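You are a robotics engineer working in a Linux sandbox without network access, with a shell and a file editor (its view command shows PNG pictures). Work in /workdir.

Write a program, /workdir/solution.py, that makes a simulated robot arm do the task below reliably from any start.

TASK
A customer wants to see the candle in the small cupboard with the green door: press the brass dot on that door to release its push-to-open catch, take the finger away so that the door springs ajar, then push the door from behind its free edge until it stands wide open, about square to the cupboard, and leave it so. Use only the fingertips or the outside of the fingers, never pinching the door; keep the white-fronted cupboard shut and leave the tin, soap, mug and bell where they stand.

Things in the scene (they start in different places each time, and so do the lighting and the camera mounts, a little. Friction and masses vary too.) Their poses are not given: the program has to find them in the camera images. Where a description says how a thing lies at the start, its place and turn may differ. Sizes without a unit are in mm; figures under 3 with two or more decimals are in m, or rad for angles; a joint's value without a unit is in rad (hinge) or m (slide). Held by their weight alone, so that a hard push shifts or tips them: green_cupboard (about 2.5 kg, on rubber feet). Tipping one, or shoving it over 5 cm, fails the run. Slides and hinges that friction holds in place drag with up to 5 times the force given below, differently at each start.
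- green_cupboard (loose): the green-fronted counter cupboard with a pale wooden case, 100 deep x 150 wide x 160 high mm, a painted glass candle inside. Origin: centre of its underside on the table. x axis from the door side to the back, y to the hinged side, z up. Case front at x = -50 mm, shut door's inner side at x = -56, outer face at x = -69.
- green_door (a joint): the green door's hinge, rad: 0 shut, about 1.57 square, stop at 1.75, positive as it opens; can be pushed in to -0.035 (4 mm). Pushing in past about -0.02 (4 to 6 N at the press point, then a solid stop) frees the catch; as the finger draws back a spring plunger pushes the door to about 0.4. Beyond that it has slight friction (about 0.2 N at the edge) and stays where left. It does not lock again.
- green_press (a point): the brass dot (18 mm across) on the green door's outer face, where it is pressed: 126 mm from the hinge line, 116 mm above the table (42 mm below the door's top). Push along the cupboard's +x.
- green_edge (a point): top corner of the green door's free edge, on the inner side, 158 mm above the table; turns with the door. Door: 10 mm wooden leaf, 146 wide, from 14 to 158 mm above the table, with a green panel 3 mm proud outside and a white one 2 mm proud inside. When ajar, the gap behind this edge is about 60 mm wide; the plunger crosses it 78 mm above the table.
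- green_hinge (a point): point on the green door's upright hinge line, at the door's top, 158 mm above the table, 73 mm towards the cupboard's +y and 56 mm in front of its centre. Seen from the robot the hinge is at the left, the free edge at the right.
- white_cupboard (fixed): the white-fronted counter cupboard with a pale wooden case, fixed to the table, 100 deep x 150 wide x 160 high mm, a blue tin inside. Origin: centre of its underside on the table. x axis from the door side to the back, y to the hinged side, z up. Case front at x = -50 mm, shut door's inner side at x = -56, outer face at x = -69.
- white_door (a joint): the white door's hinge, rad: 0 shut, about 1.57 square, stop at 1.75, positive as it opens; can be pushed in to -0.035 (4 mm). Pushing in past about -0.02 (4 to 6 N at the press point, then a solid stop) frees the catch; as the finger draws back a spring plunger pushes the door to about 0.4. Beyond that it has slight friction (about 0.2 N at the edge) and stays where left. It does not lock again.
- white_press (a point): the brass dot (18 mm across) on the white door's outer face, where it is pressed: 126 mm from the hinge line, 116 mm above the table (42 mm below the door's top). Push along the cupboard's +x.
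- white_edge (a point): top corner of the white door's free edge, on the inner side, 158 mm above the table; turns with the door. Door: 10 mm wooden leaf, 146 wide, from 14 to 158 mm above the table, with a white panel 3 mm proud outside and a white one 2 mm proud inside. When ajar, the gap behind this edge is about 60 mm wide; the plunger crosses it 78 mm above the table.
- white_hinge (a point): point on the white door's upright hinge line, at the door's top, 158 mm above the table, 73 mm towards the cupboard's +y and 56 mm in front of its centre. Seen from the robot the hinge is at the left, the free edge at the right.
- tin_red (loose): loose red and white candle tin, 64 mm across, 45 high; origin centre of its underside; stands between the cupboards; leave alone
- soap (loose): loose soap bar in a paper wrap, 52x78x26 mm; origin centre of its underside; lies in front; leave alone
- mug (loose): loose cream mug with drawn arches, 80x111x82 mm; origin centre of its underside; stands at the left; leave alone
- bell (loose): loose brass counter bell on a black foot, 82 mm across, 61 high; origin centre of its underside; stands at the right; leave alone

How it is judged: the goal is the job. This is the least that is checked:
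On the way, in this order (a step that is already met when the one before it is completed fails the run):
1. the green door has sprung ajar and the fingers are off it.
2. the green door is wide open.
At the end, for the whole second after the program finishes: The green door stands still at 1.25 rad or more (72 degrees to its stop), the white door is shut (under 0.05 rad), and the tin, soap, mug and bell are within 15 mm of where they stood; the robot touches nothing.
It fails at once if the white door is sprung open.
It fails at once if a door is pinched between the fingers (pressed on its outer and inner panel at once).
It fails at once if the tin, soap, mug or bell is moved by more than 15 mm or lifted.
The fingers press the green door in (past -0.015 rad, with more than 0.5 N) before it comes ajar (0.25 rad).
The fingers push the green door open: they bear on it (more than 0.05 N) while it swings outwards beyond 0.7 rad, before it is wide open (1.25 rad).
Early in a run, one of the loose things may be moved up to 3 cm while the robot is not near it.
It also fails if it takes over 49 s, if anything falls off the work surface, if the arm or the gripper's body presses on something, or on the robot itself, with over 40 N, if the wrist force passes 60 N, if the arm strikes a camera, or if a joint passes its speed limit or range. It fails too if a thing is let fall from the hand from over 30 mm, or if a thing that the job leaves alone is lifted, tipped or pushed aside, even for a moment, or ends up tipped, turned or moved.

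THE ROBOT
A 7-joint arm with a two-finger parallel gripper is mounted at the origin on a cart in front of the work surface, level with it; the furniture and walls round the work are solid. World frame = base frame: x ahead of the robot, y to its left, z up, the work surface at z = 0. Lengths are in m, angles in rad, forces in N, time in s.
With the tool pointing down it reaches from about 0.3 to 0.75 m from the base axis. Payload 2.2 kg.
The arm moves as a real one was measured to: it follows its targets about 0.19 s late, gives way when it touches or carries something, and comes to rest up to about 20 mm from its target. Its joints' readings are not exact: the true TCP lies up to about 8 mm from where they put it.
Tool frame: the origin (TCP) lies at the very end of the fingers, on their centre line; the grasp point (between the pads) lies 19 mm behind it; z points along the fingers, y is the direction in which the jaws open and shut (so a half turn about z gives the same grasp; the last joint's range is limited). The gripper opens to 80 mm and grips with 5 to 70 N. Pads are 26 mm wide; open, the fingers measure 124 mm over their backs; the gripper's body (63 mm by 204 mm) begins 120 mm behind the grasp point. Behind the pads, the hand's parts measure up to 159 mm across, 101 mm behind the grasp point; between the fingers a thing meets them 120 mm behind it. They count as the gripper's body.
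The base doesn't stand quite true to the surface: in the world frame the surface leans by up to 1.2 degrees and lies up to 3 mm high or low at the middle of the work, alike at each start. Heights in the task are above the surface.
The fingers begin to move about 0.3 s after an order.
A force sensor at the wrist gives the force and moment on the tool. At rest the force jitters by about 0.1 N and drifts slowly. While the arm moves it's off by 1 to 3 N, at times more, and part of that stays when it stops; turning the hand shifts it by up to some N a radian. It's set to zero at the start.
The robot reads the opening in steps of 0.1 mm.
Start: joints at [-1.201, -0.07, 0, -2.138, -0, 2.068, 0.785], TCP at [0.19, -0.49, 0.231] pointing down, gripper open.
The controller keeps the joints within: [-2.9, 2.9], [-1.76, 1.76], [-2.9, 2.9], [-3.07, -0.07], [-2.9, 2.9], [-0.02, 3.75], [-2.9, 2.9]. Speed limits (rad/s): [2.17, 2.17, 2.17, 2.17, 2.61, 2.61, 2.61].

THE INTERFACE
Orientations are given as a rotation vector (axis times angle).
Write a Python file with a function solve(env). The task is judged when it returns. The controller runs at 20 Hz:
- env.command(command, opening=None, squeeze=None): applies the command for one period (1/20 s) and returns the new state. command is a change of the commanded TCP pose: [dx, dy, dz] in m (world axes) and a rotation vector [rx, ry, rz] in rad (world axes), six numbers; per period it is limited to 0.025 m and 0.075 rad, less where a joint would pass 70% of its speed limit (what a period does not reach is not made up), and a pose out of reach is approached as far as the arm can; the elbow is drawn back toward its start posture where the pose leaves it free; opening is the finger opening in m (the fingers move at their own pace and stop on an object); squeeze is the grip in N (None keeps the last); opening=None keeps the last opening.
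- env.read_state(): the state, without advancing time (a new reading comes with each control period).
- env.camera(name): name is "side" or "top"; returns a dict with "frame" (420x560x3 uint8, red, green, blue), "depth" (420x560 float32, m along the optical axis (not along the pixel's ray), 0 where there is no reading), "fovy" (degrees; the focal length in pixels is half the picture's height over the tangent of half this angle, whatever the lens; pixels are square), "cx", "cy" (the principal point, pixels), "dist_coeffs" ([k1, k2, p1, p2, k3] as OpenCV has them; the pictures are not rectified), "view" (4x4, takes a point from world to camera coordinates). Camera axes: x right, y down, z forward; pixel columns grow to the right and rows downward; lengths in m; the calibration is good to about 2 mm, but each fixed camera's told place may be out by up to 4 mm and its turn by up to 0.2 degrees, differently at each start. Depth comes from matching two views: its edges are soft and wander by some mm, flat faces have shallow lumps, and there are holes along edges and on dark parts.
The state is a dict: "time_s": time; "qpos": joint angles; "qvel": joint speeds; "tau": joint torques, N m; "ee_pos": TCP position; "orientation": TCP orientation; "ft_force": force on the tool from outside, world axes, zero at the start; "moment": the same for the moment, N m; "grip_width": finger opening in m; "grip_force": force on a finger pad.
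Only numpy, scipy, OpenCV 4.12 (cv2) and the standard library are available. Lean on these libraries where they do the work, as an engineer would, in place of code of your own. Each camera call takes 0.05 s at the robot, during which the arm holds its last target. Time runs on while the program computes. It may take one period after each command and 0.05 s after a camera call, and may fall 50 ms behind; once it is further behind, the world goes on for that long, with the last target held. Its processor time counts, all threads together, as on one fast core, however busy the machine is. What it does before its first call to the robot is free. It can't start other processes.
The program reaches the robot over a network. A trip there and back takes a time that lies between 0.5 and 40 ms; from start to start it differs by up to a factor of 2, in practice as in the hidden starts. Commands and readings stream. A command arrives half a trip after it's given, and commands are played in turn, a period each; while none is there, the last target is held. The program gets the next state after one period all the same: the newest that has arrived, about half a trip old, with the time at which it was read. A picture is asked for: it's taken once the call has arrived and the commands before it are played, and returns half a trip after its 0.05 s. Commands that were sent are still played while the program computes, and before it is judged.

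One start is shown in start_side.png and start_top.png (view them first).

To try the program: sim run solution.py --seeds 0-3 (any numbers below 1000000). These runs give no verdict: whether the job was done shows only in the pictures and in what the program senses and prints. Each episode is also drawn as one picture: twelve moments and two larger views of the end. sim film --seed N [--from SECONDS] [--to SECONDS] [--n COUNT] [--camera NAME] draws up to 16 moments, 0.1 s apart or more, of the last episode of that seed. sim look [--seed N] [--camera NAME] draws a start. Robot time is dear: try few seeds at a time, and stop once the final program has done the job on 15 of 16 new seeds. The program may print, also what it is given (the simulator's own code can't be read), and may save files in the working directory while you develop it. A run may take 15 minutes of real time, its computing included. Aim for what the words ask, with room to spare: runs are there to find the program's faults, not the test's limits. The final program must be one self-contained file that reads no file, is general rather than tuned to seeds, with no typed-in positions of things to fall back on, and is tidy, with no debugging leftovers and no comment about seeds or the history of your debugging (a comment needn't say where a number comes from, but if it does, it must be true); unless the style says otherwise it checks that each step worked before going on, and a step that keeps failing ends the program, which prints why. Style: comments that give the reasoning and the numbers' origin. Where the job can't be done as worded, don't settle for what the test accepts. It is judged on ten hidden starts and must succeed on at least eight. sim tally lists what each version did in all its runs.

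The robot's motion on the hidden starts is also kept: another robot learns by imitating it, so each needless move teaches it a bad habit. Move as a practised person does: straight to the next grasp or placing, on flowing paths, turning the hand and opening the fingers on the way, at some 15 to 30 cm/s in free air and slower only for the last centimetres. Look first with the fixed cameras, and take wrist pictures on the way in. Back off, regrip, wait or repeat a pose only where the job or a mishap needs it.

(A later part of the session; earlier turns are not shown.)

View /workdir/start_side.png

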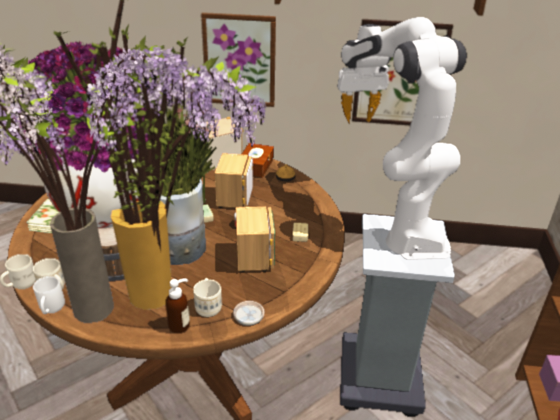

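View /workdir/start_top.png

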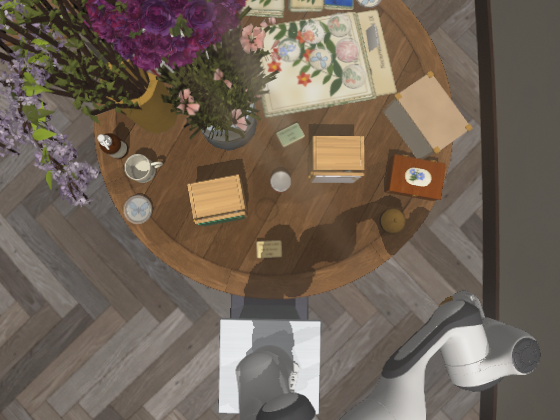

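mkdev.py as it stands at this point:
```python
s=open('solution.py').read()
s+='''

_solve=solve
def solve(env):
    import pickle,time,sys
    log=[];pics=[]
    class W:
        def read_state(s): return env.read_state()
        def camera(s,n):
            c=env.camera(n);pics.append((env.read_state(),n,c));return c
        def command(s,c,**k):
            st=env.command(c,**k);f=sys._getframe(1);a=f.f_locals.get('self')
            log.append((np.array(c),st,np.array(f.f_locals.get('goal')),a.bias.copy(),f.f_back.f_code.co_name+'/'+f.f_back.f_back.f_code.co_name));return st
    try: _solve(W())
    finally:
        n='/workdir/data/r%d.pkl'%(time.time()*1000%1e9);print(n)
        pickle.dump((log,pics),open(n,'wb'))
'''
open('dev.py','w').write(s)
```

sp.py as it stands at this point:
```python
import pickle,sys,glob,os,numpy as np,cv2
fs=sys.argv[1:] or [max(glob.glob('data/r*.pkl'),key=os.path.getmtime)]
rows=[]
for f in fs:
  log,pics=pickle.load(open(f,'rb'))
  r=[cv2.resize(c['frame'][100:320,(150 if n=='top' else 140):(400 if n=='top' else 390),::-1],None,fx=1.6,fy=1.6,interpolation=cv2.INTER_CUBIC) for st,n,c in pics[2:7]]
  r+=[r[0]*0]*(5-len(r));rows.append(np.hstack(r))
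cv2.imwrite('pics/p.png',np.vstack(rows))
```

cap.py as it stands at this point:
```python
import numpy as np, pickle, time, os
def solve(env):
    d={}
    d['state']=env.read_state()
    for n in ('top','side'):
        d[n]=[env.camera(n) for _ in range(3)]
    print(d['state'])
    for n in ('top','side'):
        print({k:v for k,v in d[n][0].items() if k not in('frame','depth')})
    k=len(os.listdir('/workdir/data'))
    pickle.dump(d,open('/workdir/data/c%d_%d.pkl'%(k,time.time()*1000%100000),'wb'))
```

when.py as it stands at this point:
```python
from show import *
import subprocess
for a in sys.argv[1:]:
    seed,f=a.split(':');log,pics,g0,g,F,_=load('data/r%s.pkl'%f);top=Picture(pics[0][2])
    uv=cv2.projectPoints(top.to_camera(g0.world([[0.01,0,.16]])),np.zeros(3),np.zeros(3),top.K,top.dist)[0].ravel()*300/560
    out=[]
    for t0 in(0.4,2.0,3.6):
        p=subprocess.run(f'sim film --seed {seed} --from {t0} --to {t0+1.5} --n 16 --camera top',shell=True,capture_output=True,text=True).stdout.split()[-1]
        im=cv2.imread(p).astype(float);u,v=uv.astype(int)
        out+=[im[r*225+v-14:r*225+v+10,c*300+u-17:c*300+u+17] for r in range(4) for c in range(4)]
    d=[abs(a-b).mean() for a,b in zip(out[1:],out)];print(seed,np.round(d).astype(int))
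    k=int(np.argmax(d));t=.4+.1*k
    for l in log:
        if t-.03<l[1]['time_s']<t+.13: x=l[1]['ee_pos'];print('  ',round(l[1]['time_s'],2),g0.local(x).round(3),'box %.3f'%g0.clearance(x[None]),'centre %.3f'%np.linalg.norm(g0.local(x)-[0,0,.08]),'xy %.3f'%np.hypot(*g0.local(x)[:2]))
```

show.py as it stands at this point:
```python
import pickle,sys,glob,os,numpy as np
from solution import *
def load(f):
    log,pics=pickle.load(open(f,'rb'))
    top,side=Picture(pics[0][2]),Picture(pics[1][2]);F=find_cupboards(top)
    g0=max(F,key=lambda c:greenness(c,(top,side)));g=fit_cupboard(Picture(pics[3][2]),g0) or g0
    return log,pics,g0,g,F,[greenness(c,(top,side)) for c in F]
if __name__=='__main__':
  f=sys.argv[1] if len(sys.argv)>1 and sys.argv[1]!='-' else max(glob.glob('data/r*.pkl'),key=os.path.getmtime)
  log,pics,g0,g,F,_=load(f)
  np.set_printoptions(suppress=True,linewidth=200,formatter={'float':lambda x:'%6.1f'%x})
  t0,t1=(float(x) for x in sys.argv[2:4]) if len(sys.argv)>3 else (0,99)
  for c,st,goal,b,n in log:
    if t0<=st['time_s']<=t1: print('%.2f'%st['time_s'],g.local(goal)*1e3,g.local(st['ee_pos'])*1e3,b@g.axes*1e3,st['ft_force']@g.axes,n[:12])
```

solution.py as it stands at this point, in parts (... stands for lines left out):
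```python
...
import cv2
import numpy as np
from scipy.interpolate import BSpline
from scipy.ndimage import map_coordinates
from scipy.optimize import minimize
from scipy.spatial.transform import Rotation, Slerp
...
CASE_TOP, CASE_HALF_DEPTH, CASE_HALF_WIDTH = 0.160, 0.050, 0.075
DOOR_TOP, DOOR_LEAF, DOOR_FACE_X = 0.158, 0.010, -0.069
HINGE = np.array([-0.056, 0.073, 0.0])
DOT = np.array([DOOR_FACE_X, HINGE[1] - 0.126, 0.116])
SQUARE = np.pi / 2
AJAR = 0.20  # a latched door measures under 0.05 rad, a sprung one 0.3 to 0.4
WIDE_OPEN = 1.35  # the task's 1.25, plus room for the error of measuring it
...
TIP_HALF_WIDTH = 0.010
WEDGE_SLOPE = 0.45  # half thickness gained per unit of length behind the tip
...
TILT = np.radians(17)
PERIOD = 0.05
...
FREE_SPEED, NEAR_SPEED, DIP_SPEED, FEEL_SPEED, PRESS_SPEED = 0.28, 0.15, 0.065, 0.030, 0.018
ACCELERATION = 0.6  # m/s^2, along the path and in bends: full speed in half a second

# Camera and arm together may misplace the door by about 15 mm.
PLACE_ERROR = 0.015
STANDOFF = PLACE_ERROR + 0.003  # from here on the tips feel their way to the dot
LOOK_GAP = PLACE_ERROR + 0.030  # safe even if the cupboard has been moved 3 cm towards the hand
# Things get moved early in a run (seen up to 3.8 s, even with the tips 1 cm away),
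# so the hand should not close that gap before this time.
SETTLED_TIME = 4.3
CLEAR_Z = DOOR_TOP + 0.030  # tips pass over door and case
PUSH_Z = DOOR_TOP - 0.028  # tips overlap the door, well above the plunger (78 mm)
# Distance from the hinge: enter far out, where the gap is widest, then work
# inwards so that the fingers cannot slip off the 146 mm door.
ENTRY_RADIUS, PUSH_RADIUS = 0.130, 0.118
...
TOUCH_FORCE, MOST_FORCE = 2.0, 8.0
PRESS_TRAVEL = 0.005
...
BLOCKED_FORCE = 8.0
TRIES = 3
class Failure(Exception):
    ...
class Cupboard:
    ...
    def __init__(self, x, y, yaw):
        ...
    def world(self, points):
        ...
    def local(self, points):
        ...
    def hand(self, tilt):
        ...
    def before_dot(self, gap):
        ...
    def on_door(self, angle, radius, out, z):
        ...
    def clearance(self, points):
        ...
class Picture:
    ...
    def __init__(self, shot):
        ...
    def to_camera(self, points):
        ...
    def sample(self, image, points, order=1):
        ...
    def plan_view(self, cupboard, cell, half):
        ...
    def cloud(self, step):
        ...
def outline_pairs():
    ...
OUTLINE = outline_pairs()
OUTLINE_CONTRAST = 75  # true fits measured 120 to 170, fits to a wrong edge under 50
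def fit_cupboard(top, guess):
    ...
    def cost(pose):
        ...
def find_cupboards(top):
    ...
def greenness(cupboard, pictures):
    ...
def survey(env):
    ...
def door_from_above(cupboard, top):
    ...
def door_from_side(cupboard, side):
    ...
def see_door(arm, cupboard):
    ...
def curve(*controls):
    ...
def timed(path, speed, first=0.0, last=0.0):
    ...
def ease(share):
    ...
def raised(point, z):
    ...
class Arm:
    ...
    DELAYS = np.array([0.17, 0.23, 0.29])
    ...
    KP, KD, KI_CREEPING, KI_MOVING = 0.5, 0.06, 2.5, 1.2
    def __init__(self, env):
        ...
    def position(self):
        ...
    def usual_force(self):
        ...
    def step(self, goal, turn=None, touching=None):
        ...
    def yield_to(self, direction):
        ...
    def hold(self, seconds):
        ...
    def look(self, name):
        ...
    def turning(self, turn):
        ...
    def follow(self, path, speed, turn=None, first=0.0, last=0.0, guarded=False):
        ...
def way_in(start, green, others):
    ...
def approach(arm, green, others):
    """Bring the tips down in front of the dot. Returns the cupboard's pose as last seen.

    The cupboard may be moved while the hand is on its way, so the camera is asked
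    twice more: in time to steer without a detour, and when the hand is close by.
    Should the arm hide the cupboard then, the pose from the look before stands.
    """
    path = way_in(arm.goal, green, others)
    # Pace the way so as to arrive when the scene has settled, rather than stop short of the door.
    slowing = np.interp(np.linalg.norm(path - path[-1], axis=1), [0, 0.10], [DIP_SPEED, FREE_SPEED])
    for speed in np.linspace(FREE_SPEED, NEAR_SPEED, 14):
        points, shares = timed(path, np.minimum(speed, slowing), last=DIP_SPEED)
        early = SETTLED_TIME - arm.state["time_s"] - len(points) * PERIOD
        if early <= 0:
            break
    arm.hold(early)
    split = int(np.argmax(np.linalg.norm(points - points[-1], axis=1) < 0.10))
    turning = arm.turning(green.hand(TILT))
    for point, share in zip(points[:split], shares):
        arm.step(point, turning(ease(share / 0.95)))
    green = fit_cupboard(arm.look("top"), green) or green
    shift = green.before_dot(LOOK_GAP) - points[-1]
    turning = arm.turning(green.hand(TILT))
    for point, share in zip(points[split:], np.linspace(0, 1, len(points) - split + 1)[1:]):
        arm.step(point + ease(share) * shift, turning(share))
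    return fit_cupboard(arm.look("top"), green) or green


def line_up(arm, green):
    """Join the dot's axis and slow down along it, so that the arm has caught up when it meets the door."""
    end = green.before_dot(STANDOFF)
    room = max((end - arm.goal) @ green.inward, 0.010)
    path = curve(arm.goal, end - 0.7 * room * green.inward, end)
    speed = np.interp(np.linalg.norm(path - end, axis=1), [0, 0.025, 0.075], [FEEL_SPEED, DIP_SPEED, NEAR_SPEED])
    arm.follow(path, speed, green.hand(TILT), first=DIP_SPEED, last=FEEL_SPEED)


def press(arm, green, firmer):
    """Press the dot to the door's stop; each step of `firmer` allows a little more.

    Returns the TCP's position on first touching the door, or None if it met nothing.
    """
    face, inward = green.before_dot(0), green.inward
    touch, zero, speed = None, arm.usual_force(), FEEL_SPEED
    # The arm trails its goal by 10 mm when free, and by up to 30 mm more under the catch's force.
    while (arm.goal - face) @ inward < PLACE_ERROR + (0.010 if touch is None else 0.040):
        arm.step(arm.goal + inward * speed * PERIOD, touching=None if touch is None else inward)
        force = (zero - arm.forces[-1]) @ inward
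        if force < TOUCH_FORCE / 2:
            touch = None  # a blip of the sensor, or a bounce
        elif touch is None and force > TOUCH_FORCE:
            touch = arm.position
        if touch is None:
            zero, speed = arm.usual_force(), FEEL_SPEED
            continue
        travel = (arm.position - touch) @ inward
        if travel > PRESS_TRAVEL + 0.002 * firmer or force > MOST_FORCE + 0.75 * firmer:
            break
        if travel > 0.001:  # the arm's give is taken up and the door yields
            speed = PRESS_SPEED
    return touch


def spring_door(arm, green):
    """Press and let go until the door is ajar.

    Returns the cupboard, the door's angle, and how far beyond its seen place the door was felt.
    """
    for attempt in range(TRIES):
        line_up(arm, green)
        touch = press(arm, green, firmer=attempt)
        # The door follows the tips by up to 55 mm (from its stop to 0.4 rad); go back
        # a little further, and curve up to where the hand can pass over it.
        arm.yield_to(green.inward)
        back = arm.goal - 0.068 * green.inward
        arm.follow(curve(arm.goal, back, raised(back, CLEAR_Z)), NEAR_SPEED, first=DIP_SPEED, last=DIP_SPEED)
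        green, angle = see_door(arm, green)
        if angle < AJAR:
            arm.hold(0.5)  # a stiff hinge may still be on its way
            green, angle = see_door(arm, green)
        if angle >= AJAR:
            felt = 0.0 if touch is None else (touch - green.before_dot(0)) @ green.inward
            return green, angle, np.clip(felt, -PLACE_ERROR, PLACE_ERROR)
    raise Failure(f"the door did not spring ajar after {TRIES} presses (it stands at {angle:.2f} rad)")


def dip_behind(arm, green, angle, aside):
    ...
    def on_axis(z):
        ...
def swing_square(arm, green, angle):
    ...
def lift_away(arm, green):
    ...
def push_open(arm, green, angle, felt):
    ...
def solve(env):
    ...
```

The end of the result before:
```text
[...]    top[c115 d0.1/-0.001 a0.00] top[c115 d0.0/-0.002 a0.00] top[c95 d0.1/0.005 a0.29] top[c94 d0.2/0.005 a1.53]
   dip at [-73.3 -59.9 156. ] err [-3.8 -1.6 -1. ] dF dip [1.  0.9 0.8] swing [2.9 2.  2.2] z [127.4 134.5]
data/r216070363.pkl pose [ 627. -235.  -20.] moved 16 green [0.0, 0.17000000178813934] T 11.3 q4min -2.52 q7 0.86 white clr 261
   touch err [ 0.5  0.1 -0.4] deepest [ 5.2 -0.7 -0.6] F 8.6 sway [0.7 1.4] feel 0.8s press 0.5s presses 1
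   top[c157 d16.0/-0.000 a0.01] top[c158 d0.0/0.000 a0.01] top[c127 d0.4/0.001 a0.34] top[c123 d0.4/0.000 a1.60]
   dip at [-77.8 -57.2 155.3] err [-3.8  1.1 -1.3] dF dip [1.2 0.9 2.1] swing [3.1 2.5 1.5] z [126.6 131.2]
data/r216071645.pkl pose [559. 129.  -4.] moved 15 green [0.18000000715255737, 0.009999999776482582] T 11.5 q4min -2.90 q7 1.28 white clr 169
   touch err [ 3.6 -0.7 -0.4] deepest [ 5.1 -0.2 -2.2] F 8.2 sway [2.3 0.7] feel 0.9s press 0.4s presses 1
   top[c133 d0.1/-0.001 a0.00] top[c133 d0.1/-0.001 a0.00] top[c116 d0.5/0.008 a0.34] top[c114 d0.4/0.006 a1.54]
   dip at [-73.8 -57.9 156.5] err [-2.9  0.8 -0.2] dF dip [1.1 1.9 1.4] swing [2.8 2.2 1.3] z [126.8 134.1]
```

```bash
cd /workdir; sed -i 's/for t0 in(0.4,2.0,3.6)/for t0 in(0.4,2.0,3.6,5.2)/' when.py; python3 when.py 5:216064830 6:216064976 7:216070363 8:216071645;  python3 show.py data/r216064830.pkl 4.2 6.3;  python3 - <<'E'
from show import *
log,pics,g0,g,F,_=load('data/r216064830.pkl');h=fit_cupboard(Picture(pics[4][2]),g)
print([round(p[0]['time_s'],2) for p in pics],g0.local(h.origin))
E
```

```text
5 [ 0  0  0  0  0  0  0  0  0  0  0  0  0  0  0  0  0  0  0  0  0  0  0  0
  0  0  0  0  0  0  0  0  0  0  0  0  0  0  0 21  0  0  0  0  0  0  0  0
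  0  0  0  0  0  1  1  0  0  0  0  0  0  0  0]
   4.29 [-0.143 -0.053  0.13 ] box 0.074 centre 0.161 xy 0.153
   4.34 [-0.142 -0.053  0.125] box 0.073 centre 0.158 xy 0.151
6 [ 0  0  0  0  0  0  0  0  0  0  0  0  0  0  0  0  0  0  0  0  0  0  0  0
 21  0  0  0  0  0  0  0  0  0  0  0  0  0  0  0  0  0  0  0  0  0  0  0
  0  0  0  0  0  0  0  0  1  0  1  0  1  1  0]
   2.78 [-0.12  -0.337  0.226] box 0.275 centre 0.387 xy 0.358
   2.83 [-0.121 -0.326  0.226] box 0.265 centre 0.377 xy 0.348
   2.88 [-0.122 -0.315  0.226] box 0.255 centre 0.368 xy 0.338
7 [ 0  0  0  0  0  0  0  0  0  0  0  0  0  0  0  0  0  0  0  0  0  0  0  0
  0  0  0  0  0  0  0 16  0  0  0  0  0  0  0  0  0  0  0  0  0  0  0  0
  0  0  0  0  0  0  0  0  0  0  0  0  0  0  0]
   3.54 [-0.162 -0.091  0.215] box 0.109 centre 0.230 xy 0.186
   3.59 [-0.162 -0.086  0.213] box 0.107 centre 0.226 xy 0.183
8 [ 0  0  0  0  0  0  0 21  0  0  0  0  0  0  0  0  0  0  0  0  0  0  0  0
  0  0  0  0  0  0  0  0  0  0  0  0  0  0  0  0  0  0  0  0  0  0  0  0
  0  0  0  0  0  0  0  0  1  0  0  1  1  0  1]
   1.12 [-0.248 -0.553  0.227] box 0.515 centre 0.624 xy 0.606
   1.17 [-0.244 -0.546  0.227] box 0.507 centre 0.615 xy 0.598
   1.22 [-0.239 -0.538  0.227] box 0.498 centre 0.607 xy 0.589
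4.24 [-130.2  -53.0  115.5] [-144.9  -53.6  136.2] [   1.2   -0.1    2.6] [  -1.2   -1.9   -0.9] approach/sol
4.29 [-126.9  -53.0  113.6] [-143.1  -53.0  130.4] [   1.5   -0.2    2.6] [  -2.9   -2.5   -0.5] approach/sol
4.34 [-123.6  -53.0  113.1] [-141.5  -52.5  125.1] [   1.7   -0.2    2.6] [  -2.2   -2.1    0.1] approach/sol
4.46 [-120.4  -53.0  113.1] [-137.5  -51.5  115.9] [   2.1   -0.3    2.6] [  -2.7   -1.1   -1.0] follow/line_
4.51 [-117.4  -53.0  113.1] [-135.2  -51.3  113.9] [   2.5   -0.4    2.7] [  -3.3   -1.9   -1.5] follow/line_
4.56 [-114.6  -53.0  113.1] [-132.8  -51.2  112.9] [   3.1   -0.6    2.8] [  -3.3   -2.2   -1.7] follow/line_
4.61 [-112.0  -53.0  113.1] [-129.5  -51.3  113.1] [   3.7   -0.7    2.8] [  -2.6   -2.1   -1.7] follow/line_
4.66 [-109.6  -53.0  113.1] [-125.8  -51.6  113.8] [   4.3   -0.9    2.8] [  -2.2   -2.2   -1.5] follow/line_
4.71 [-107.3  -53.0  113.1] [-122.0  -51.9  114.7] [   4.7   -1.0    2.7] [  -2.8   -2.0   -1.0] follow/line_
4.76 [-105.2  -53.0  113.1] [-118.6  -52.1  115.3] [   5.0   -1.1    2.6] [  -2.8   -1.7   -0.8] follow/line_
4.81 [-103.3  -53.0  113.1] [-115.9  -52.1  115.4] [   5.2   -1.2    2.3] [  -3.1   -2.4   -1.5] follow/line_
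4.86 [-101.4  -53.0  113.1] [-113.8  -52.0  115.1] [   5.5   -1.3    2.1] [  -3.4   -1.8   -0.7] follow/line_
4.91 [ -99.7  -53.0  113.1] [-111.9  -51.9  114.6] [   5.8   -1.4    1.8] [  -3.3   -1.8   -1.9] follow/line_
4.96 [ -98.1  -53.0  113.1] [-109.7  -51.8  114.1] [   6.2   -1.5    1.7] [  -3.7   -1.9   -1.4] follow/line_
5.01 [ -96.6  -53.0  113.1] [-107.3  -51.9  113.9] [   6.6   -1.7    1.5] [  -3.4   -2.1   -1.4] follow/line_
5.06 [ -95.1  -53.0  113.1] [-104.7  -52.0  113.8] [   6.9   -1.8    1.4] [  -2.9   -1.6   -1.1] press/spring
5.11 [ -93.6  -53.0  113.1] [-102.2  -52.2  113.8] [   7.2   -2.0    1.3] [  -7.1   -1.2    1.1] press/spring
5.16 [ -92.1  -53.0  113.1] [-101.3  -52.4  113.1] [   7.2   -2.1    1.2] [  -7.0   -1.6    1.5] press/spring
5.21 [ -90.6  -53.0  113.1] [-101.1  -52.7  112.4] [   7.2   -2.1    1.2] [  -7.8   -1.8    1.4] press/spring
5.26 [ -89.7  -53.0  113.1] [-100.9  -52.9  111.9] [   7.2   -2.2    1.3] [  -7.9   -1.7    1.2] press/spring
5.31 [ -88.8  -53.0  113.1] [-100.6  -53.0  111.7] [   7.2   -2.2    1.5] [  -7.8   -1.9    0.8] press/spring
5.36 [ -87.9  -53.0  113.1] [-100.0  -53.1  111.8] [   7.2   -2.2    1.6] [  -6.8   -1.6   -0.2] press/spring
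5.41 [ -87.0  -53.0  113.1] [ -99.1  -53.1  112.1] [   7.2   -2.2    1.8] [  -6.6   -2.0   -1.1] press/spring
5.46 [ -86.1  -53.0  113.1] [ -98.2  -53.2  112.0] [   7.2   -2.2    1.9] [  -6.9   -2.0   -1.1] press/spring
5.51 [ -85.2  -53.0  113.1] [ -97.4  -53.3  111.8] [   7.2   -2.1    2.1] [  -9.2   -2.3    1.4] press/spring
5.56 [ -84.3  -53.0  113.1] [ -97.4  -53.3  111.6] [   7.2   -2.1    2.2] [  -9.4   -2.0    1.5] press/spring
5.61 [ -83.4  -53.0  113.1] [ -97.4  -53.4  111.7] [   7.2   -2.1    2.4] [  -9.4   -2.1    0.7] press/spring
5.66 [ -82.5  -53.0  113.1] [ -97.4  -53.3  111.8] [   7.2   -2.0    2.6] [  -9.6   -2.6    0.2] press/spring
5.71 [ -81.6  -53.0  113.1] [ -97.4  -53.3  111.8] [   7.2   -2.0    2.7] [  -9.7   -2.5    0.8] press/spring
5.76 [ -80.7  -53.0  113.1] [ -97.1  -53.4  111.8] [   7.2   -1.9    2.9] [  -9.4   -2.6    0.3] press/spring
5.81 [-100.9  -53.0  113.1] [ -96.5  -53.7  111.9] [   7.2   -1.9    3.0] [  -9.2   -3.2    0.4] follow/sprin
5.86 [-106.0  -53.0  113.4] [ -95.8  -54.0  111.9] [   7.1   -1.9    3.0] [  -8.5   -3.2    1.0] follow/sprin
5.91 [-112.4  -53.0  114.1] [ -96.1  -54.3  111.6] [   7.1   -1.8    3.1] [  -6.2   -2.0    1.0] follow/sprin
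5.96 [-119.4  -53.0  115.5] [ -97.1  -54.6  111.0] [   7.0   -1.7    3.2] [  -4.5   -2.2    0.5] follow/sprin
6.01 [-126.2  -53.0  117.5] [ -99.1  -54.8  110.3] [   6.9   -1.6    3.3] [  -3.8   -2.5   -0.4] follow/sprin
6.06 [-132.8  -53.0  120.3] [-102.2  -54.9  109.7] [   6.9   -1.5    3.5] [  -3.4   -2.3   -0.7] follow/sprin
6.11 [-138.9  -53.0  123.8] [-106.1  -55.0  109.5] [   6.8   -1.4    3.7] [  -3.4   -1.6   -2.0] follow/sprin
6.16 [-144.5  -53.0  128.2] [-110.6  -54.9  110.1] [   6.6   -1.3    4.0] [  -3.1   -1.9   -1.8] follow/sprin
6.21 [-149.5  -53.0  133.3] [-115.5  -55.2  111.6] [   6.4   -1.2    4.3] [  -3.3   -2.2   -2.2] follow/sprin
6.26 [-153.7  -53.0  139.1] [-120.6  -55.8  114.3] [   6.0   -1.1    4.6] [  -3.3   -1.7   -2.6] follow/sprin
[0.06, 0.12, 3.49, 4.41, 6.72, 10.79] [-0.02619259  0.00932395  0.        ]
```

```bash
cd /workdir; python3 - <<'E'
from show import *
for f,T in (('215898198',3.75),('216064830',4.38),('216064976',2.85),('216070363',3.55),('216071645',1.15)):
    log,pics=pickle.load(open('data/r%s.pkl'%f,'rb'));X=np.array([l[1]['ee_pos'] for l in log]);t=np.array([l[1]['time_s'] for l in log])
    t0=[l[1]['time_s'] for l in log if l[4].startswith('approach')][0]
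    print(f,'sets off',round(t0,2),'moved 1cm at',round(t[np.argmax(np.linalg.norm(X-X[0],axis=1)>.01)],2),'jump-setoff',round(T-t0,2))
E
```

```text
215898198 sets off 0.17 moved 1cm at 0.57 jump-setoff 3.58
216064830 sets off 0.78 moved 1cm at 1.18 jump-setoff 3.6
216064976 sets off 0.18 moved 1cm at 0.58 jump-setoff 2.67
216070363 sets off 0.82 moved 1cm at 1.23 jump-setoff 2.72
216071645 sets off 0.22 moved 1cm at 0.62 jump-setoff 0.93
```

```bash
cd /workdir; python3 - <<'E'
s=open('solution.py').read()
def rep(a,b):
    global s
    assert s.count(a)==1,(a,s.count(a));s=s.replace(a,b)
def between(a,b,new):
    global s
    i=s.index(a);j=s.index(b,i);s=s[:i]+new+s[j:]
between("# Things get moved early","\n# " if False else "CLEAR_Z =",'''# The cupboard may be moved early in a run (seen up to 3.6 s after setting off, even with
# the tips 1 cm away). A way in of this length puts the last look, 0.8 s later, past that.
WAY_IN_TIME = 3.4
''')
between("    # Pace the way so as","    split =",'''    slowing = np.interp(np.linalg.norm(path - path[-1], axis=1), [0, 0.10], [DIP_SPEED, FREE_SPEED])
    for speed in np.linspace(FREE_SPEED, NEAR_SPEED, 14):  # a short way is taken at an easier pace
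        points, shares = timed(path, np.minimum(speed, slowing), last=DIP_SPEED)
        if len(points) * PERIOD >= WAY_IN_TIME:
            break
''')
between("def line_up","def press(",'''def line_up(arm, green):
    """Join the dot's axis and slow down along it. Returns the cupboard, once a last look finds it unmoved."""
    first = DIP_SPEED
    for _ in range(TRIES):
        end = green.before_dot(STANDOFF)
        room = max((end - arm.goal) @ green.inward, 0.010)
        path = curve(arm.goal, end - 0.7 * room * green.inward, end)
        speed = np.interp(np.linalg.norm(path - end, axis=1), [0, 0.025, 0.075], [FEEL_SPEED, DIP_SPEED, NEAR_SPEED])
        arm.follow(path, speed, green.hand(TILT), first=first, last=FEEL_SPEED)
        seen = fit_cupboard(arm.look("top"), green) or green
        if np.linalg.norm(seen.before_dot(STANDOFF) - end) < 0.005:  # well within the dot's 9 mm radius
            return green
        green, first = seen, 0.0
    raise Failure("the green cupboard does not stay in one place")


''')
rep("        line_up(arm, green)\n","        green = line_up(arm, green)\n")
open('solution.py','w').write(s)
s=open('show.py').read()
s=s.replace("g=fit_cupboard(Picture(pics[3][2]),g0) or g0","g=fit_cupboard(Picture(pics[4][2]),g0) or fit_cupboard(Picture(pics[3][2]),g0)")
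open('show.py','w').write(s)
E
python3 mkdev.py; sim run dev.py --seeds 5-5; sim run dev.py --seeds 9-11; python3 summ.py 4;python3 sp.py $(ls -tr data/r*.pkl | tail -4)
```

View /workdir/pics/p.png

```text
seed 5: ran (13.38 s, 0.05 s of it while the program computed)
  peaks (forces smoothed over 0.04 s; joint_speed as a share of its limit): {'wrist_N': 8.47, 'joint_speed': 0.25}
  printed:
    The door is ajar at 0.31 rad.
    The door stands open at 1.60 rad.
    /workdir/data/r216345864.pkl
seed 5 drawn, picture: /workdir/pics/film_22_5.png
1 run
seed 9: ran (11.56 s, 0.05 s of it while the program computed)
  peaks (forces smoothed over 0.04 s; joint_speed as a share of its limit): {'wrist_N': 6.7, 'joint_speed': 0.29}
  printed:
    The door is ajar at 0.39 rad.
    The door stands open at 1.59 rad.
    /workdir/data/r216380702.pkl
seed 10: ran (12.62 s, 0.06 s of it while the program computed)
  peaks (forces smoothed over 0.04 s; joint_speed as a share of its limit): {'wrist_N': 8.98, 'joint_speed': 0.26}
  printed:
    The door is ajar at 0.28 rad.
    The door stands open at 1.53 rad.
    /workdir/data/r216371934.pkl
seed 11: ran (12.55 s)
  peaks (forces smoothed over 0.04 s; joint_speed as a share of its limit): {'wrist_N': 8.12, 'joint_speed': 0.3}
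  printed:
    The door is ajar at 0.31 rad.
    The door stands open at 1.50 rad.
    /workdir/data/r216375667.pkl
seed 9 drawn, picture: /workdir/pics/film_25_9.png
seed 10 drawn, picture: /workdir/pics/film_25_10.png
seed 11 drawn, picture: /workdir/pics/film_25_11.png
3 run
data/r216345864.pkl pose [ 618. -179.   -5.] moved 28 green [0.0, 0.2199999988079071] T 12.0 q4min -2.50 q7 0.83 white clr 302
   touch err [3.6 1.2 0.6] deepest [ 7.  -2.  -1.5] F 8.3 sway [2.9 4.1] feel 1.0s press 0.6s presses 1
   top[c149 d28.5/-0.001 a0.01] top[c148 d28.5/-0.003 a0.01] top[c146 d0.0/0.001 a0.01] top[c146 d0.1/0.000 a0.01] top[c132 d1.8/0.015 a0.31] top[c133 d1.7/0.015 a1.60]
   dip at [-73.2 -58.4 155.5] err [-4.1  0.5 -1.3] dF dip [1.9 1.  1.5] swing [3.  3.  1.6] z [127.3 131.3]
data/r216371934.pkl pose [553. 148. -29.] moved 21 green [0.10999999940395355, -0.0] T 11.2 q4min -2.70 q7 2.00 white clr 182
   touch err [ 2.6  0.6 -0.3] deepest [ 5.3  0.5 -1.7] F 8.5 sway [2.7 1.4] feel 0.9s press 0.5s presses 1
   top[c126 d20.8/-0.009 a0.01] top[c125 d0.0/0.001 a0.01] top[c124 d0.0/0.001 a0.01] top[c100 d0.5/-0.005 a0.28] top[c99 d0.3/-0.005 a1.53]
   dip at [-71.1 -59.7 157.1] err [-2.8 -2.2  0. ] dF dip [1.4 1.1 1.3] swing [2.7 3.4 1.6] z [128.1 134.4]
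data/r216375667.pkl pose [459. 306.  -6.] moved 27 green [0.07999999821186066, -0.009999999776482582] T 11.2 q4min -2.85 q7 1.80 white clr 69
   touch err [ 6.9 -0.5 -0. ] deepest [ 6.7  1.1 -3.1] F 7.8 sway [1.3 1.2] feel 1.0s press 0.5s presses 1
   top[c144 d0.0/0.000 a0.01] top[c144 d0.0/0.000 a0.01] top[c144 d0.0/0.000 a0.01] top[c111 d0.3/0.014 a0.31] top[c107 d0.5/0.007 a1.50]
   dip at [-68.  -60.  156.6] err [-2.7 -1.2 -0.3] dF dip [1.6 1.  1.5] swing [3.1 2.6 1.6] z [127.9 134.3]
data/r216380702.pkl pose [ 634. -190.   26.] moved 21 green [0.0, 0.1899999976158142] T 10.2 q4min -2.37 q7 0.80 white clr 391
   touch err [-8.4  0.1  0.6] deepest [ 5.7 -1.5 -0.4] F 6.2 sway [0.6 0.7] feel 0.5s press 0.5s presses 1
   top[c152 d0.0/0.000 a0.01] top[c151 d0.0/0.000 a0.01] top[c151 d0.1/0.001 a0.02] top[c113 d0.3/0.001 a0.39] top[c112 d0.3/-0.000 a1.60]
   dip at [-87.1 -54.6 155.6] err [-1.2  3.7 -0.7] dF dip [1.2 1.1 1.3] swing [3.  1.7 1.3] z [126.6 130.1]
```

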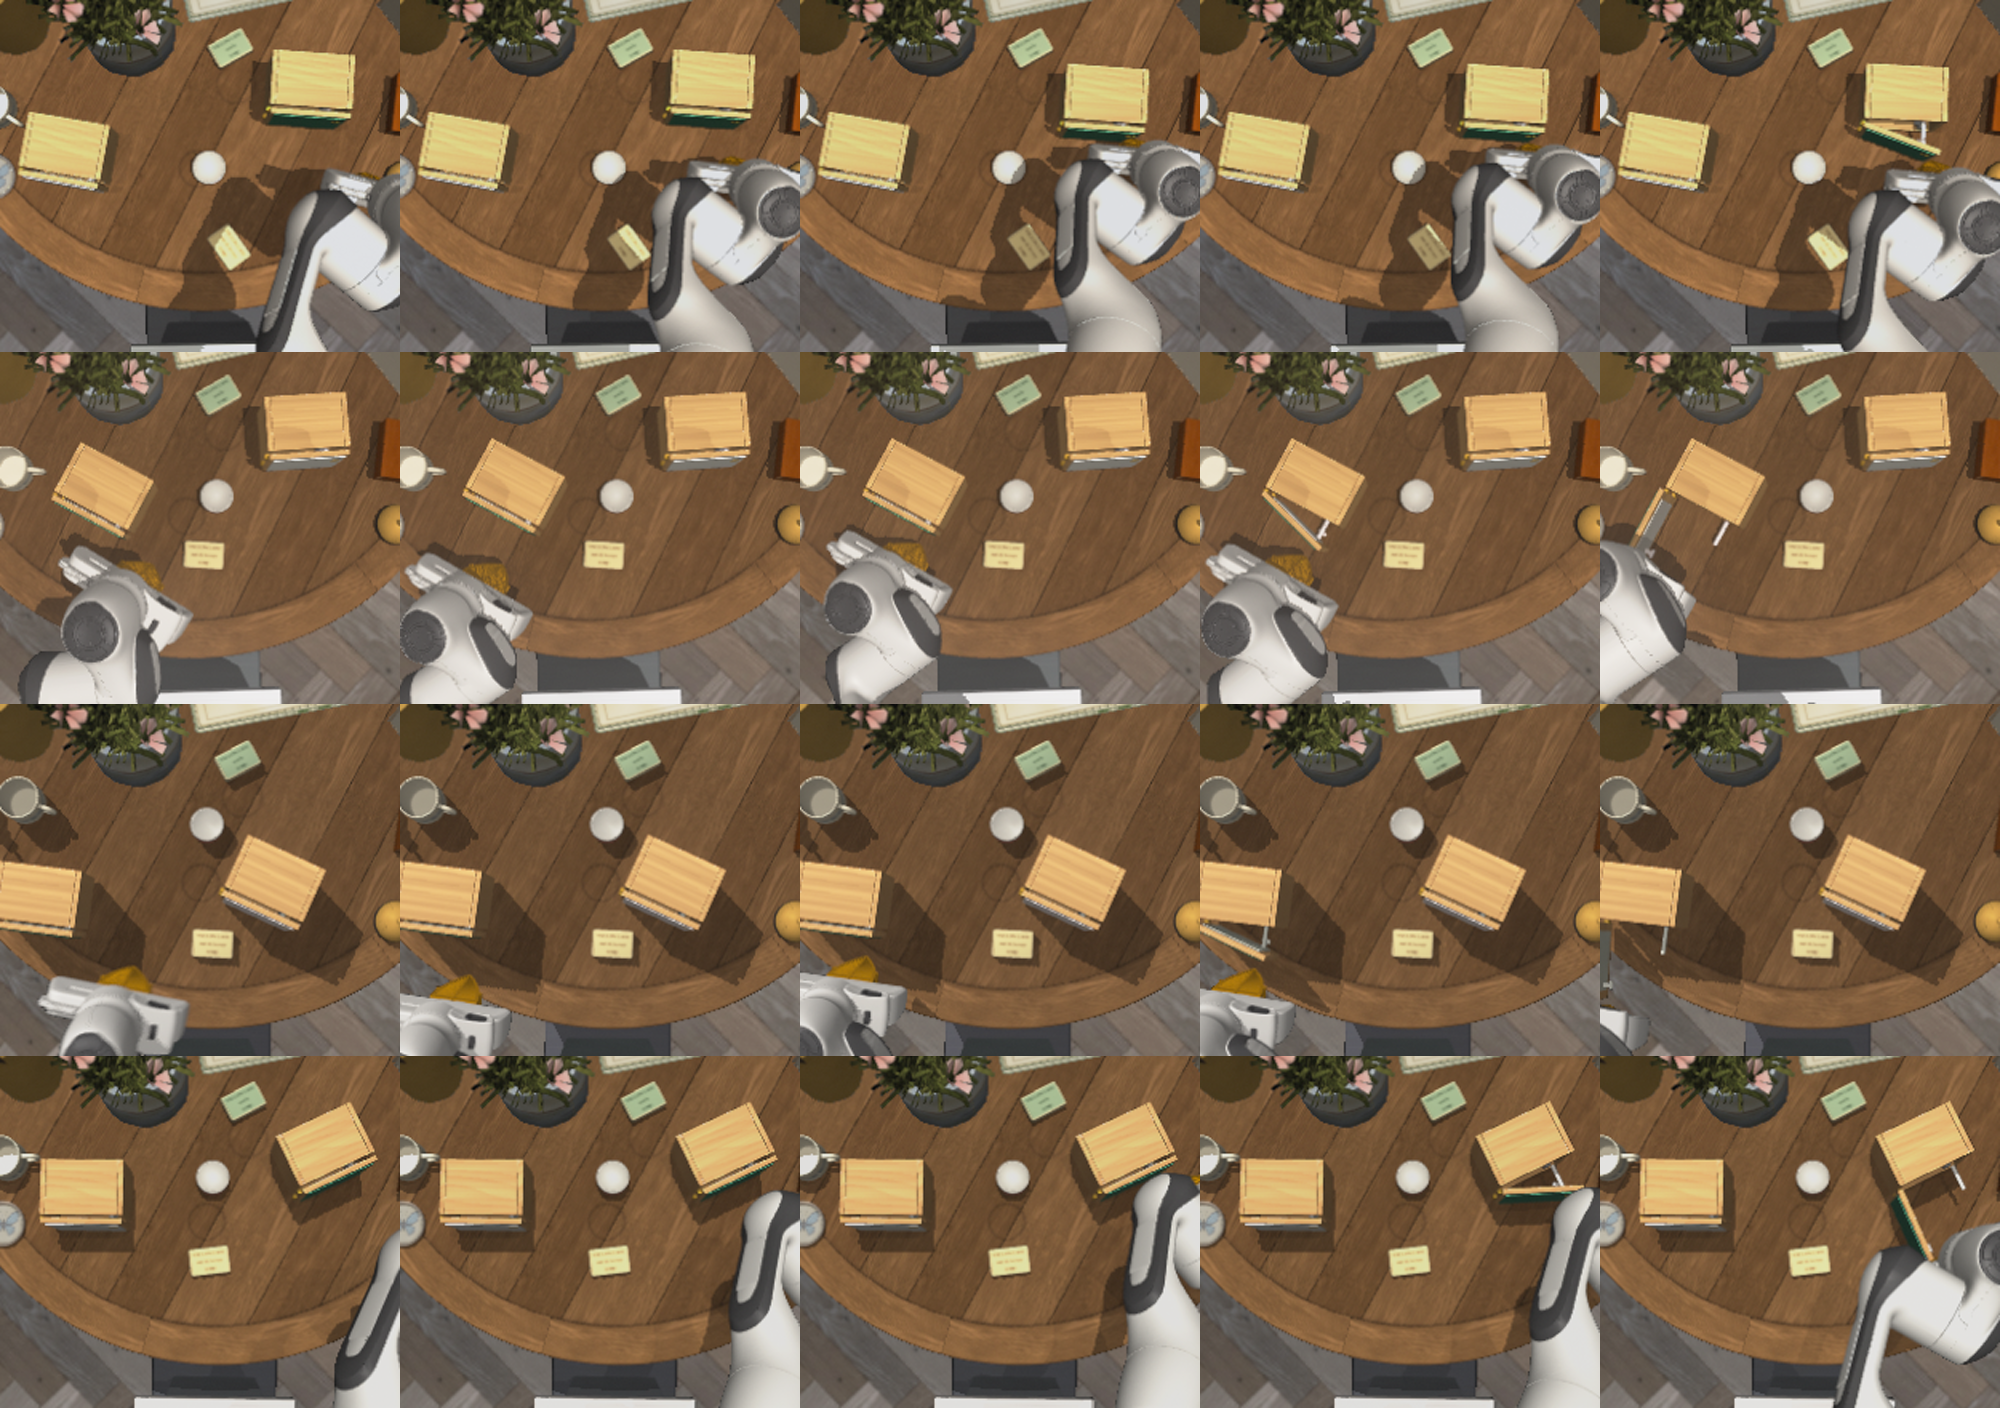

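```bash
cd /workdir; cat > col.py <<'E'
from show import *
seen=set();T=[];U=[]
for f in sorted(glob.glob('data/*.pkl'),key=os.path.getmtime,reverse=True):
    d=pickle.load(open(f,'rb'))
    a,b=(d['top'][0],d['side'][0]) if isinstance(d,dict) else (d[1][0][2],d[1][1][2])
    key=round(a['view'][0,3],5)
    if key in seen: continue
    seen.add(key);top,side=Picture(a),Picture(b);o=[]
    for c in find_cupboards(top):
        out=.013+np.array([-.0015,.0015])[:,None,None];P=c.on_door(0.,np.linspace(.025,.12,24),out,np.linspace(.09,.15,7)[:,None]);w=[]
        for p in(top,side):
            r,g,bl=(p.sample(p.rgb[...,k],P,0) for k in range(3));w.append(np.percentile((np.minimum(bl,r)/(np.maximum(r,g)+10)).max(axis=(0,1)),70))
        o.append((round(float(greenness(c,[top])),3),round(float(greenness(c,[side])),3),np.round(w,2).astype(float).round(2).tolist(),np.round([*c.origin[:2],c.yaw],2).tolist()))
        if max(o[-1][:2])>.05 and max(o[-1][:2])<.13:
            for p,s in((top,a),(side,b)):
                u,v=cv2.projectPoints(p.to_camera(c.world([[-.04,0,.11]])),np.zeros(3),np.zeros(3),p.K,p.dist)[0].ravel().astype(int)
                T.append(cv2.resize(s['frame'][v-40:v+40,u-40:u+40,::-1],None,fx=5,fy=5,interpolation=0))
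    print(sorted(o,key=lambda x:-max(x[:2])))
    if not isinstance(d,dict) and len(d[1])>5:
        st,n,c=d[1][3];p=Picture(c);Rm=Rotation.from_rotvec(st['orientation']).as_matrix()
        A,B=np.meshgrid(np.arange(-.05,.05,.0005),np.arange(-.13,.04,.0005));P=st['ee_pos']+A[...,None]*Rm[:,1]+B[...,None]*Rm[:,2]+.011*Rm[:,0]
        im=np.dstack([p.sample(p.rgb[...,k],P) for k in(2,1,0)]).astype(np.uint8).copy();cv2.drawMarker(im,(100,260),(255,0,0),markerSize=36);U.append(im)
cv2.imwrite('pics/f.png',np.vstack([cv2.resize(np.hstack(T),(2000,500)),cv2.resize(np.hstack(U[:10]),(2000,340))]))
E
python3 col.py
```

View /workdir/pics/f.png

```text
[(0.195, 0.0, [0.66, 0.71], [0.62, -0.2, 0.46]), (0.0, -0.004, [0.9, 0.96], [0.55, 0.25, -0.01])]
[(0.084, 0.026, [0.68, 0.63], [0.47, 0.28, -0.11]), (-0.012, -0.028, [0.88, 0.84], [0.49, -0.11, -0.42])]
[(0.112, 0.019, [0.69, 0.63], [0.55, 0.17, -0.52]), (-0.001, -0.011, [0.92, 0.85], [0.65, -0.2, 0.04])]
[(0.184, 0.216, [0.63, 0.61], [0.64, -0.19, -0.09]), (0.004, -0.008, [0.95, 0.94], [0.53, 0.26, -0.19])]
[(0.179, 0.05, [0.63, 0.61], [0.54, 0.13, -0.07]), (0.007, -0.014, [0.93, 0.68], [0.63, -0.14, 0.29])]
[(0.168, 0.099, [0.63, 0.67], [0.64, -0.23, -0.35]), (0.004, 0.0, [0.93, 0.9], [0.51, 0.23, 0.28])]
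[(0.13, 0.226, [0.68, 0.67], [0.55, 0.27, -0.0]), (-0.007, -0.032, [0.91, 0.68], [0.64, -0.16, 0.28])]
[(0.184, -0.033, [0.66, 0.66], [0.51, 0.26, 0.23]), (0.0, 0.0, [0.91, 0.55], [0.64, -0.16, 0.63])]
[(0.178, 0.0, [0.65, 0.6], [0.66, -0.15, 0.67]), (0.0, -0.002, [0.88, 0.95], [0.48, 0.23, -0.02])]
[(0.12, 0.226, [0.65, 0.63], [0.52, 0.05, -0.57]), (-0.004, -0.007, [0.92, 0.9], [0.68, -0.2, -0.16])]
[(0.175, 0.198, [0.67, 0.65], [0.56, 0.05, -0.14]), (-0.006, 0.0, [0.92, 0.66], [0.54, -0.18, 0.39])]
[(0.179, 0.117, [0.64, 0.62], [0.62, 0.23, -0.21]), (0.003, -0.004, [0.95, 0.87], [0.63, -0.25, 0.08])]
```

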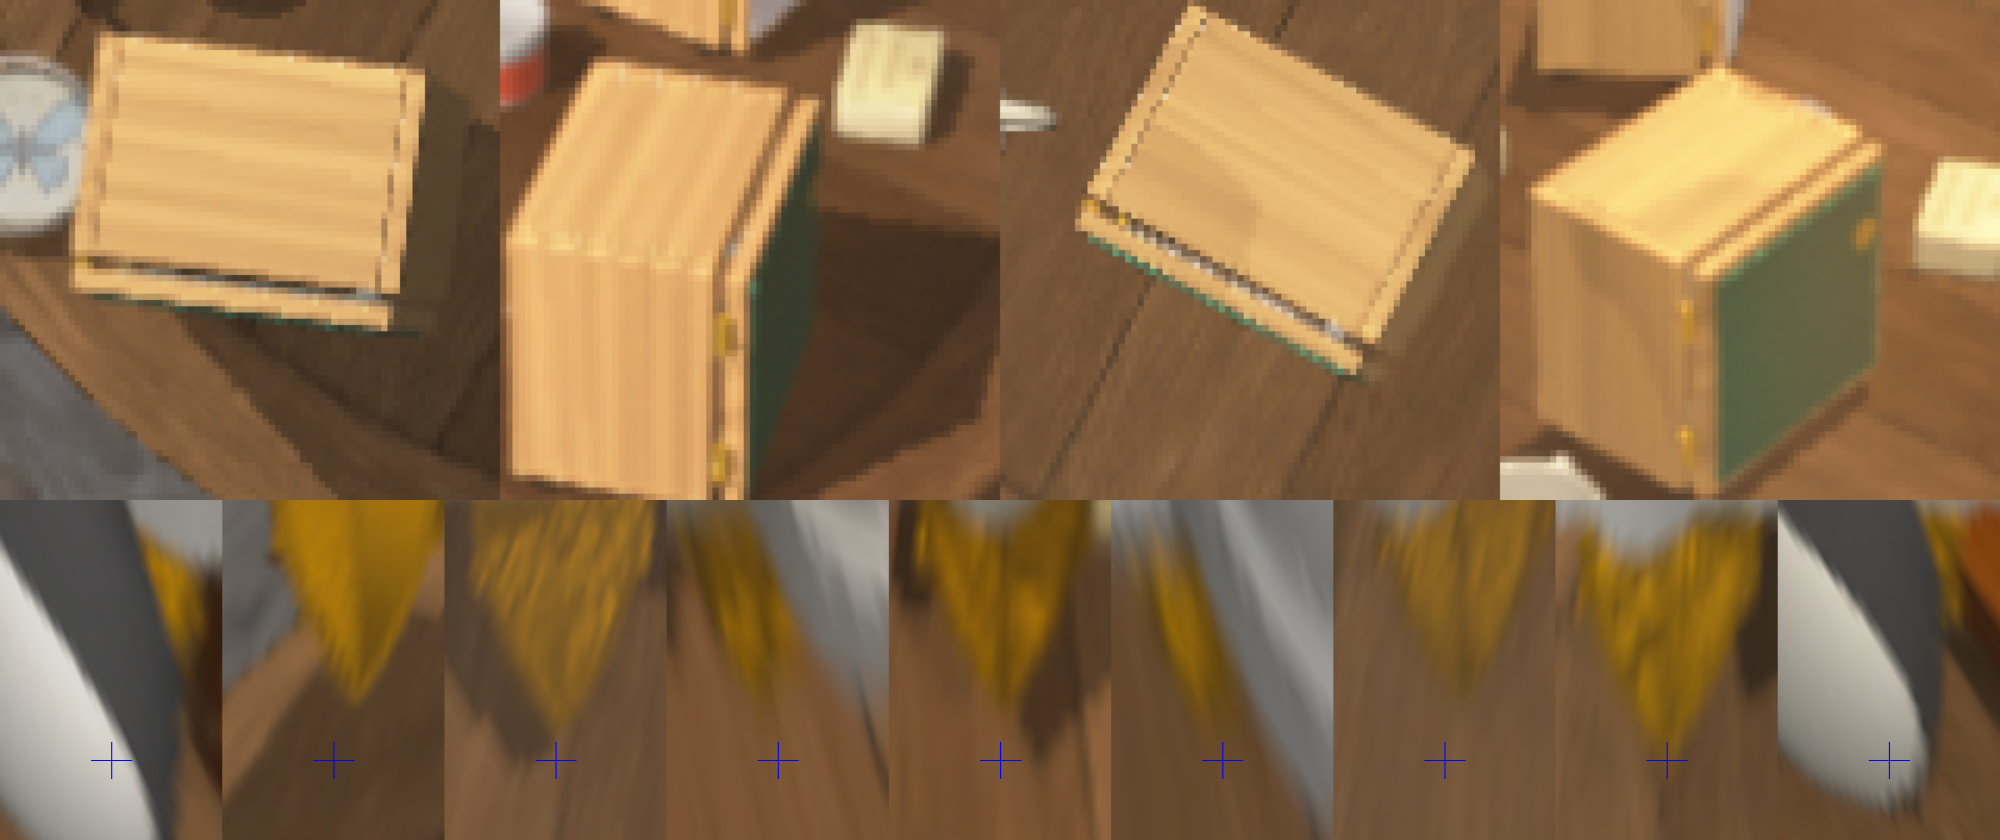

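```bash
cd /workdir; cat > cap.py <<'E'
import pickle, time
def solve(env):
    d={n:[env.camera(n)] for n in ('top','side')}
    pickle.dump(d,open('/workdir/data/c_%d.pkl'%(time.time()*1e6%1e12),'wb'))
E
sim run cap.py --seeds 100-123 | tail -1
cat > col.py <<'E'
from show import *
import solution as S
seen=set();rows=[]
src=open('solution.py').read()
def variant(pc):
    ns={};exec(src.replace(", 70))",", %d))"%pc),ns);return ns['greenness']
G={pc:variant(pc) for pc in(70,85,95)}
for f in sorted(glob.glob('data/*.pkl'),key=os.path.getmtime,reverse=True):
    d=pickle.load(open(f,'rb'))
    a,b=(d['top'][0],d['side'][0]) if isinstance(d,dict) else (d[1][0][2],d[1][1][2])
    key=round(a['view'][0,3],5)
    if key in seen: continue
    seen.add(key);top,side=Picture(a),Picture(b);F=sorted(find_cupboards(top),key=lambda c:-G[85](c,(top,side)))
    con=lambda c:np.mean(np.subtract(*top.sample(top.wood,c.world(OUTLINE)).T))
    o=' | '.join(' '.join('%6.3f'%G[p](c,(top,side)) for p in G)+' c%3d (%.2f %5.2f %4.0f)'%(con(c),*c.origin[:2],np.degrees(c.yaw)) for c in F)
    g=F[0];path=way_in(np.array([.189,-.488,.227]),g,F[1:])
    print(f[5:12],len(F),o,'clr %.3f'%min([c.clearance(path) for c in F[1:]]+[9]),'r %.2f'%np.hypot(*g.before_dot(.07)[:2]))
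E
python3 col.py
```

```text
24 run
c_21651 2  0.169  0.174  0.176 c134 (0.65 -0.21    7) | -0.008 -0.008 -0.007 c153 (0.63  0.22   13) clr 0.415 r 0.58
c_21651 2  0.205  0.209  0.226 c124 (0.57  0.19  -12) |  0.005  0.005  0.005 c127 (0.60 -0.21  -26) clr 0.132 r 0.45
c_21651 2  0.225  0.227  0.230 c122 (0.52  0.23   -8) | -0.007 -0.006 -0.005 c124 (0.50 -0.09  -13) clr 0.071 r 0.41
c_21650 2  0.202  0.204  0.208 c158 (0.58 -0.24  -12) |  0.003  0.004  0.004 c147 (0.52  0.16    6) clr 0.338 r 0.49
c_21650 2  0.199  0.201  0.205 c143 (0.56  0.16  -15) |  0.003  0.003  0.003 c153 (0.65 -0.26  -15) clr 0.210 r 0.42
c_21650 2  0.185  0.187  0.189 c117 (0.59 -0.13   13) |  0.007  0.007  0.010 c133 (0.62  0.22   15) clr 0.359 r 0.50
c_21650 2  0.186  0.189  0.190 c138 (0.57  0.22  -18) |  0.008  0.009  0.009 c129 (0.57 -0.16  -12) clr 0.098 r 0.46
c_21650 2  0.171  0.174  0.175 c126 (0.52  0.16   19) |  0.000  0.000  0.000 c123 (0.67 -0.17   22) clr 0.209 r 0.40
c_21650 2  0.178  0.182  0.186 c147 (0.61 -0.22   14) |  0.000  0.000  0.000 c137 (0.51  0.06   12) clr 0.272 r 0.57
c_21649 2  0.177  0.179  0.183 c136 (0.60 -0.17    6) |  0.004  0.004  0.006 c138 (0.56  0.23   -6) clr 0.401 r 0.52
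c_21649 2  0.221  0.223  0.226 c104 (0.53  0.07  -13) | -0.006 -0.005 -0.005 c136 (0.64 -0.17   10) clr 0.204 r 0.38
c_21649 2  0.222  0.223  0.223 c121 (0.50  0.16   -9) |  0.000  0.000  0.000 c118 (0.59 -0.12   19) clr 0.152 r 0.37
c_21649 2  0.242  0.244  0.245 c128 (0.54  0.24   -5) | -0.005 -0.005 -0.003 c 93 (0.64 -0.21    5) clr 0.169 r 0.44
c_21649 2  0.149  0.151  0.161 c104 (0.53 -0.10   25) |  0.000  0.000  0.000 c118 (0.58  0.20   27) clr 0.322 r 0.47
c_21649 2  0.221  0.225  0.228 c103 (0.51 -0.10   -7) |  0.000  0.000  0.001 c134 (0.57  0.15   -4) clr 0.248 r 0.39
c_21649 2  0.203  0.206  0.209 c145 (0.60 -0.14   20) |  0.007  0.007  0.011 c156 (0.59  0.20   -9) clr 0.371 r 0.54
c_21648 2  0.224  0.227  0.228 c130 (0.57  0.13   -3) |  0.000  0.000  0.000 c143 (0.55 -0.18   35) clr 0.087 r 0.42
c_21648 2  0.206  0.216  0.221 c130 (0.62 -0.25   -2) |  0.002  0.004  0.004 c137 (0.58  0.17  -24) clr 0.399 r 0.56
c_21648 2  0.226  0.235  0.238 c140 (0.54  0.17   -1) |  0.013  0.013  0.014 c153 (0.63 -0.20    9) clr 0.170 r 0.41
c_21648 2  0.221  0.221  0.223 c140 (0.52  0.09  -32) | -0.004 -0.003 -0.003 c141 (0.57 -0.21    1) clr 0.138 r 0.39
c_21648 2  0.208  0.220  0.221 c145 (0.53 -0.15  -16) | -0.007 -0.005 -0.004 c157 (0.60  0.12   -8) clr 0.255 r 0.41
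c_21648 2  0.213  0.230  0.233 c140 (0.53  0.22  -14) | -0.007 -0.005 -0.002 c143 (0.68 -0.20   -8) clr 0.215 r 0.43
c_21648 2  0.210  0.213  0.218 c165 (0.66 -0.25   -6) |  0.008  0.010  0.013 c158 (0.52  0.16    7) clr 0.371 r 0.58
c_21648 2  0.144  0.147  0.154 c136 (0.53  0.09  -25) |  0.000  0.000  0.000 c131 (0.59 -0.17   22) clr 0.145 r 0.39
r216380 2  0.195  0.197  0.199 c148 (0.62 -0.20   26) |  0.000  0.000  0.000 c151 (0.55  0.25   -1) clr 0.472 r 0.59
r216375 2  0.084  0.091  0.093 c149 (0.47  0.28   -6) | -0.012 -0.012 -0.011 c135 (0.49 -0.11  -24) clr 0.069 r 0.40
r216371 2  0.112  0.124  0.127 c127 (0.55  0.17  -30) | -0.001  0.000  0.000 c136 (0.65 -0.20    2) clr 0.180 r 0.44
r216345 2  0.216  0.219  0.228 c149 (0.64 -0.19   -5) |  0.004  0.005  0.005 c131 (0.53  0.26  -11) clr 0.411 r 0.54
r216071 2  0.179  0.181  0.188 c121 (0.54  0.13   -4) |  0.007  0.008  0.008 c137 (0.63 -0.14   17) clr 0.168 r 0.40
r216070 2  0.168  0.179  0.187 c157 (0.64 -0.23  -20) |  0.004  0.008  0.008 c124 (0.51  0.23   16) clr 0.368 r 0.53
r216064 2  0.226  0.230  0.231 c115 (0.55  0.27   -0) | -0.007  0.000  0.000 c109 (0.64 -0.16   16) clr 0.142 r 0.45
r215877 2  0.184  0.189  0.191 c136 (0.51  0.26   13) |  0.000  0.001  0.002 c132 (0.64 -0.16   36) clr 0.156 r 0.41
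r215876 2  0.178  0.178  0.181 c143 (0.66 -0.15   38) |  0.000  0.002  0.003 c147 (0.48  0.23   -1) clr 0.436 r 0.64
r215651 2  0.226  0.227  0.230 c169 (0.52  0.05  -33) | -0.004 -0.004 -0.003 c158 (0.68 -0.20   -9) clr 0.261 r 0.37
r215648 2  0.198  0.201  0.202 c117 (0.56  0.05   -8) |  0.000  0.000  0.000 c158 (0.54 -0.18   23) clr 0.091 r 0.40
r215333 2  0.179  0.180  0.185 c150 (0.62  0.23  -12) |  0.003  0.003  0.004 c152 (0.63 -0.25    4) clr 0.126 r 0.51
```

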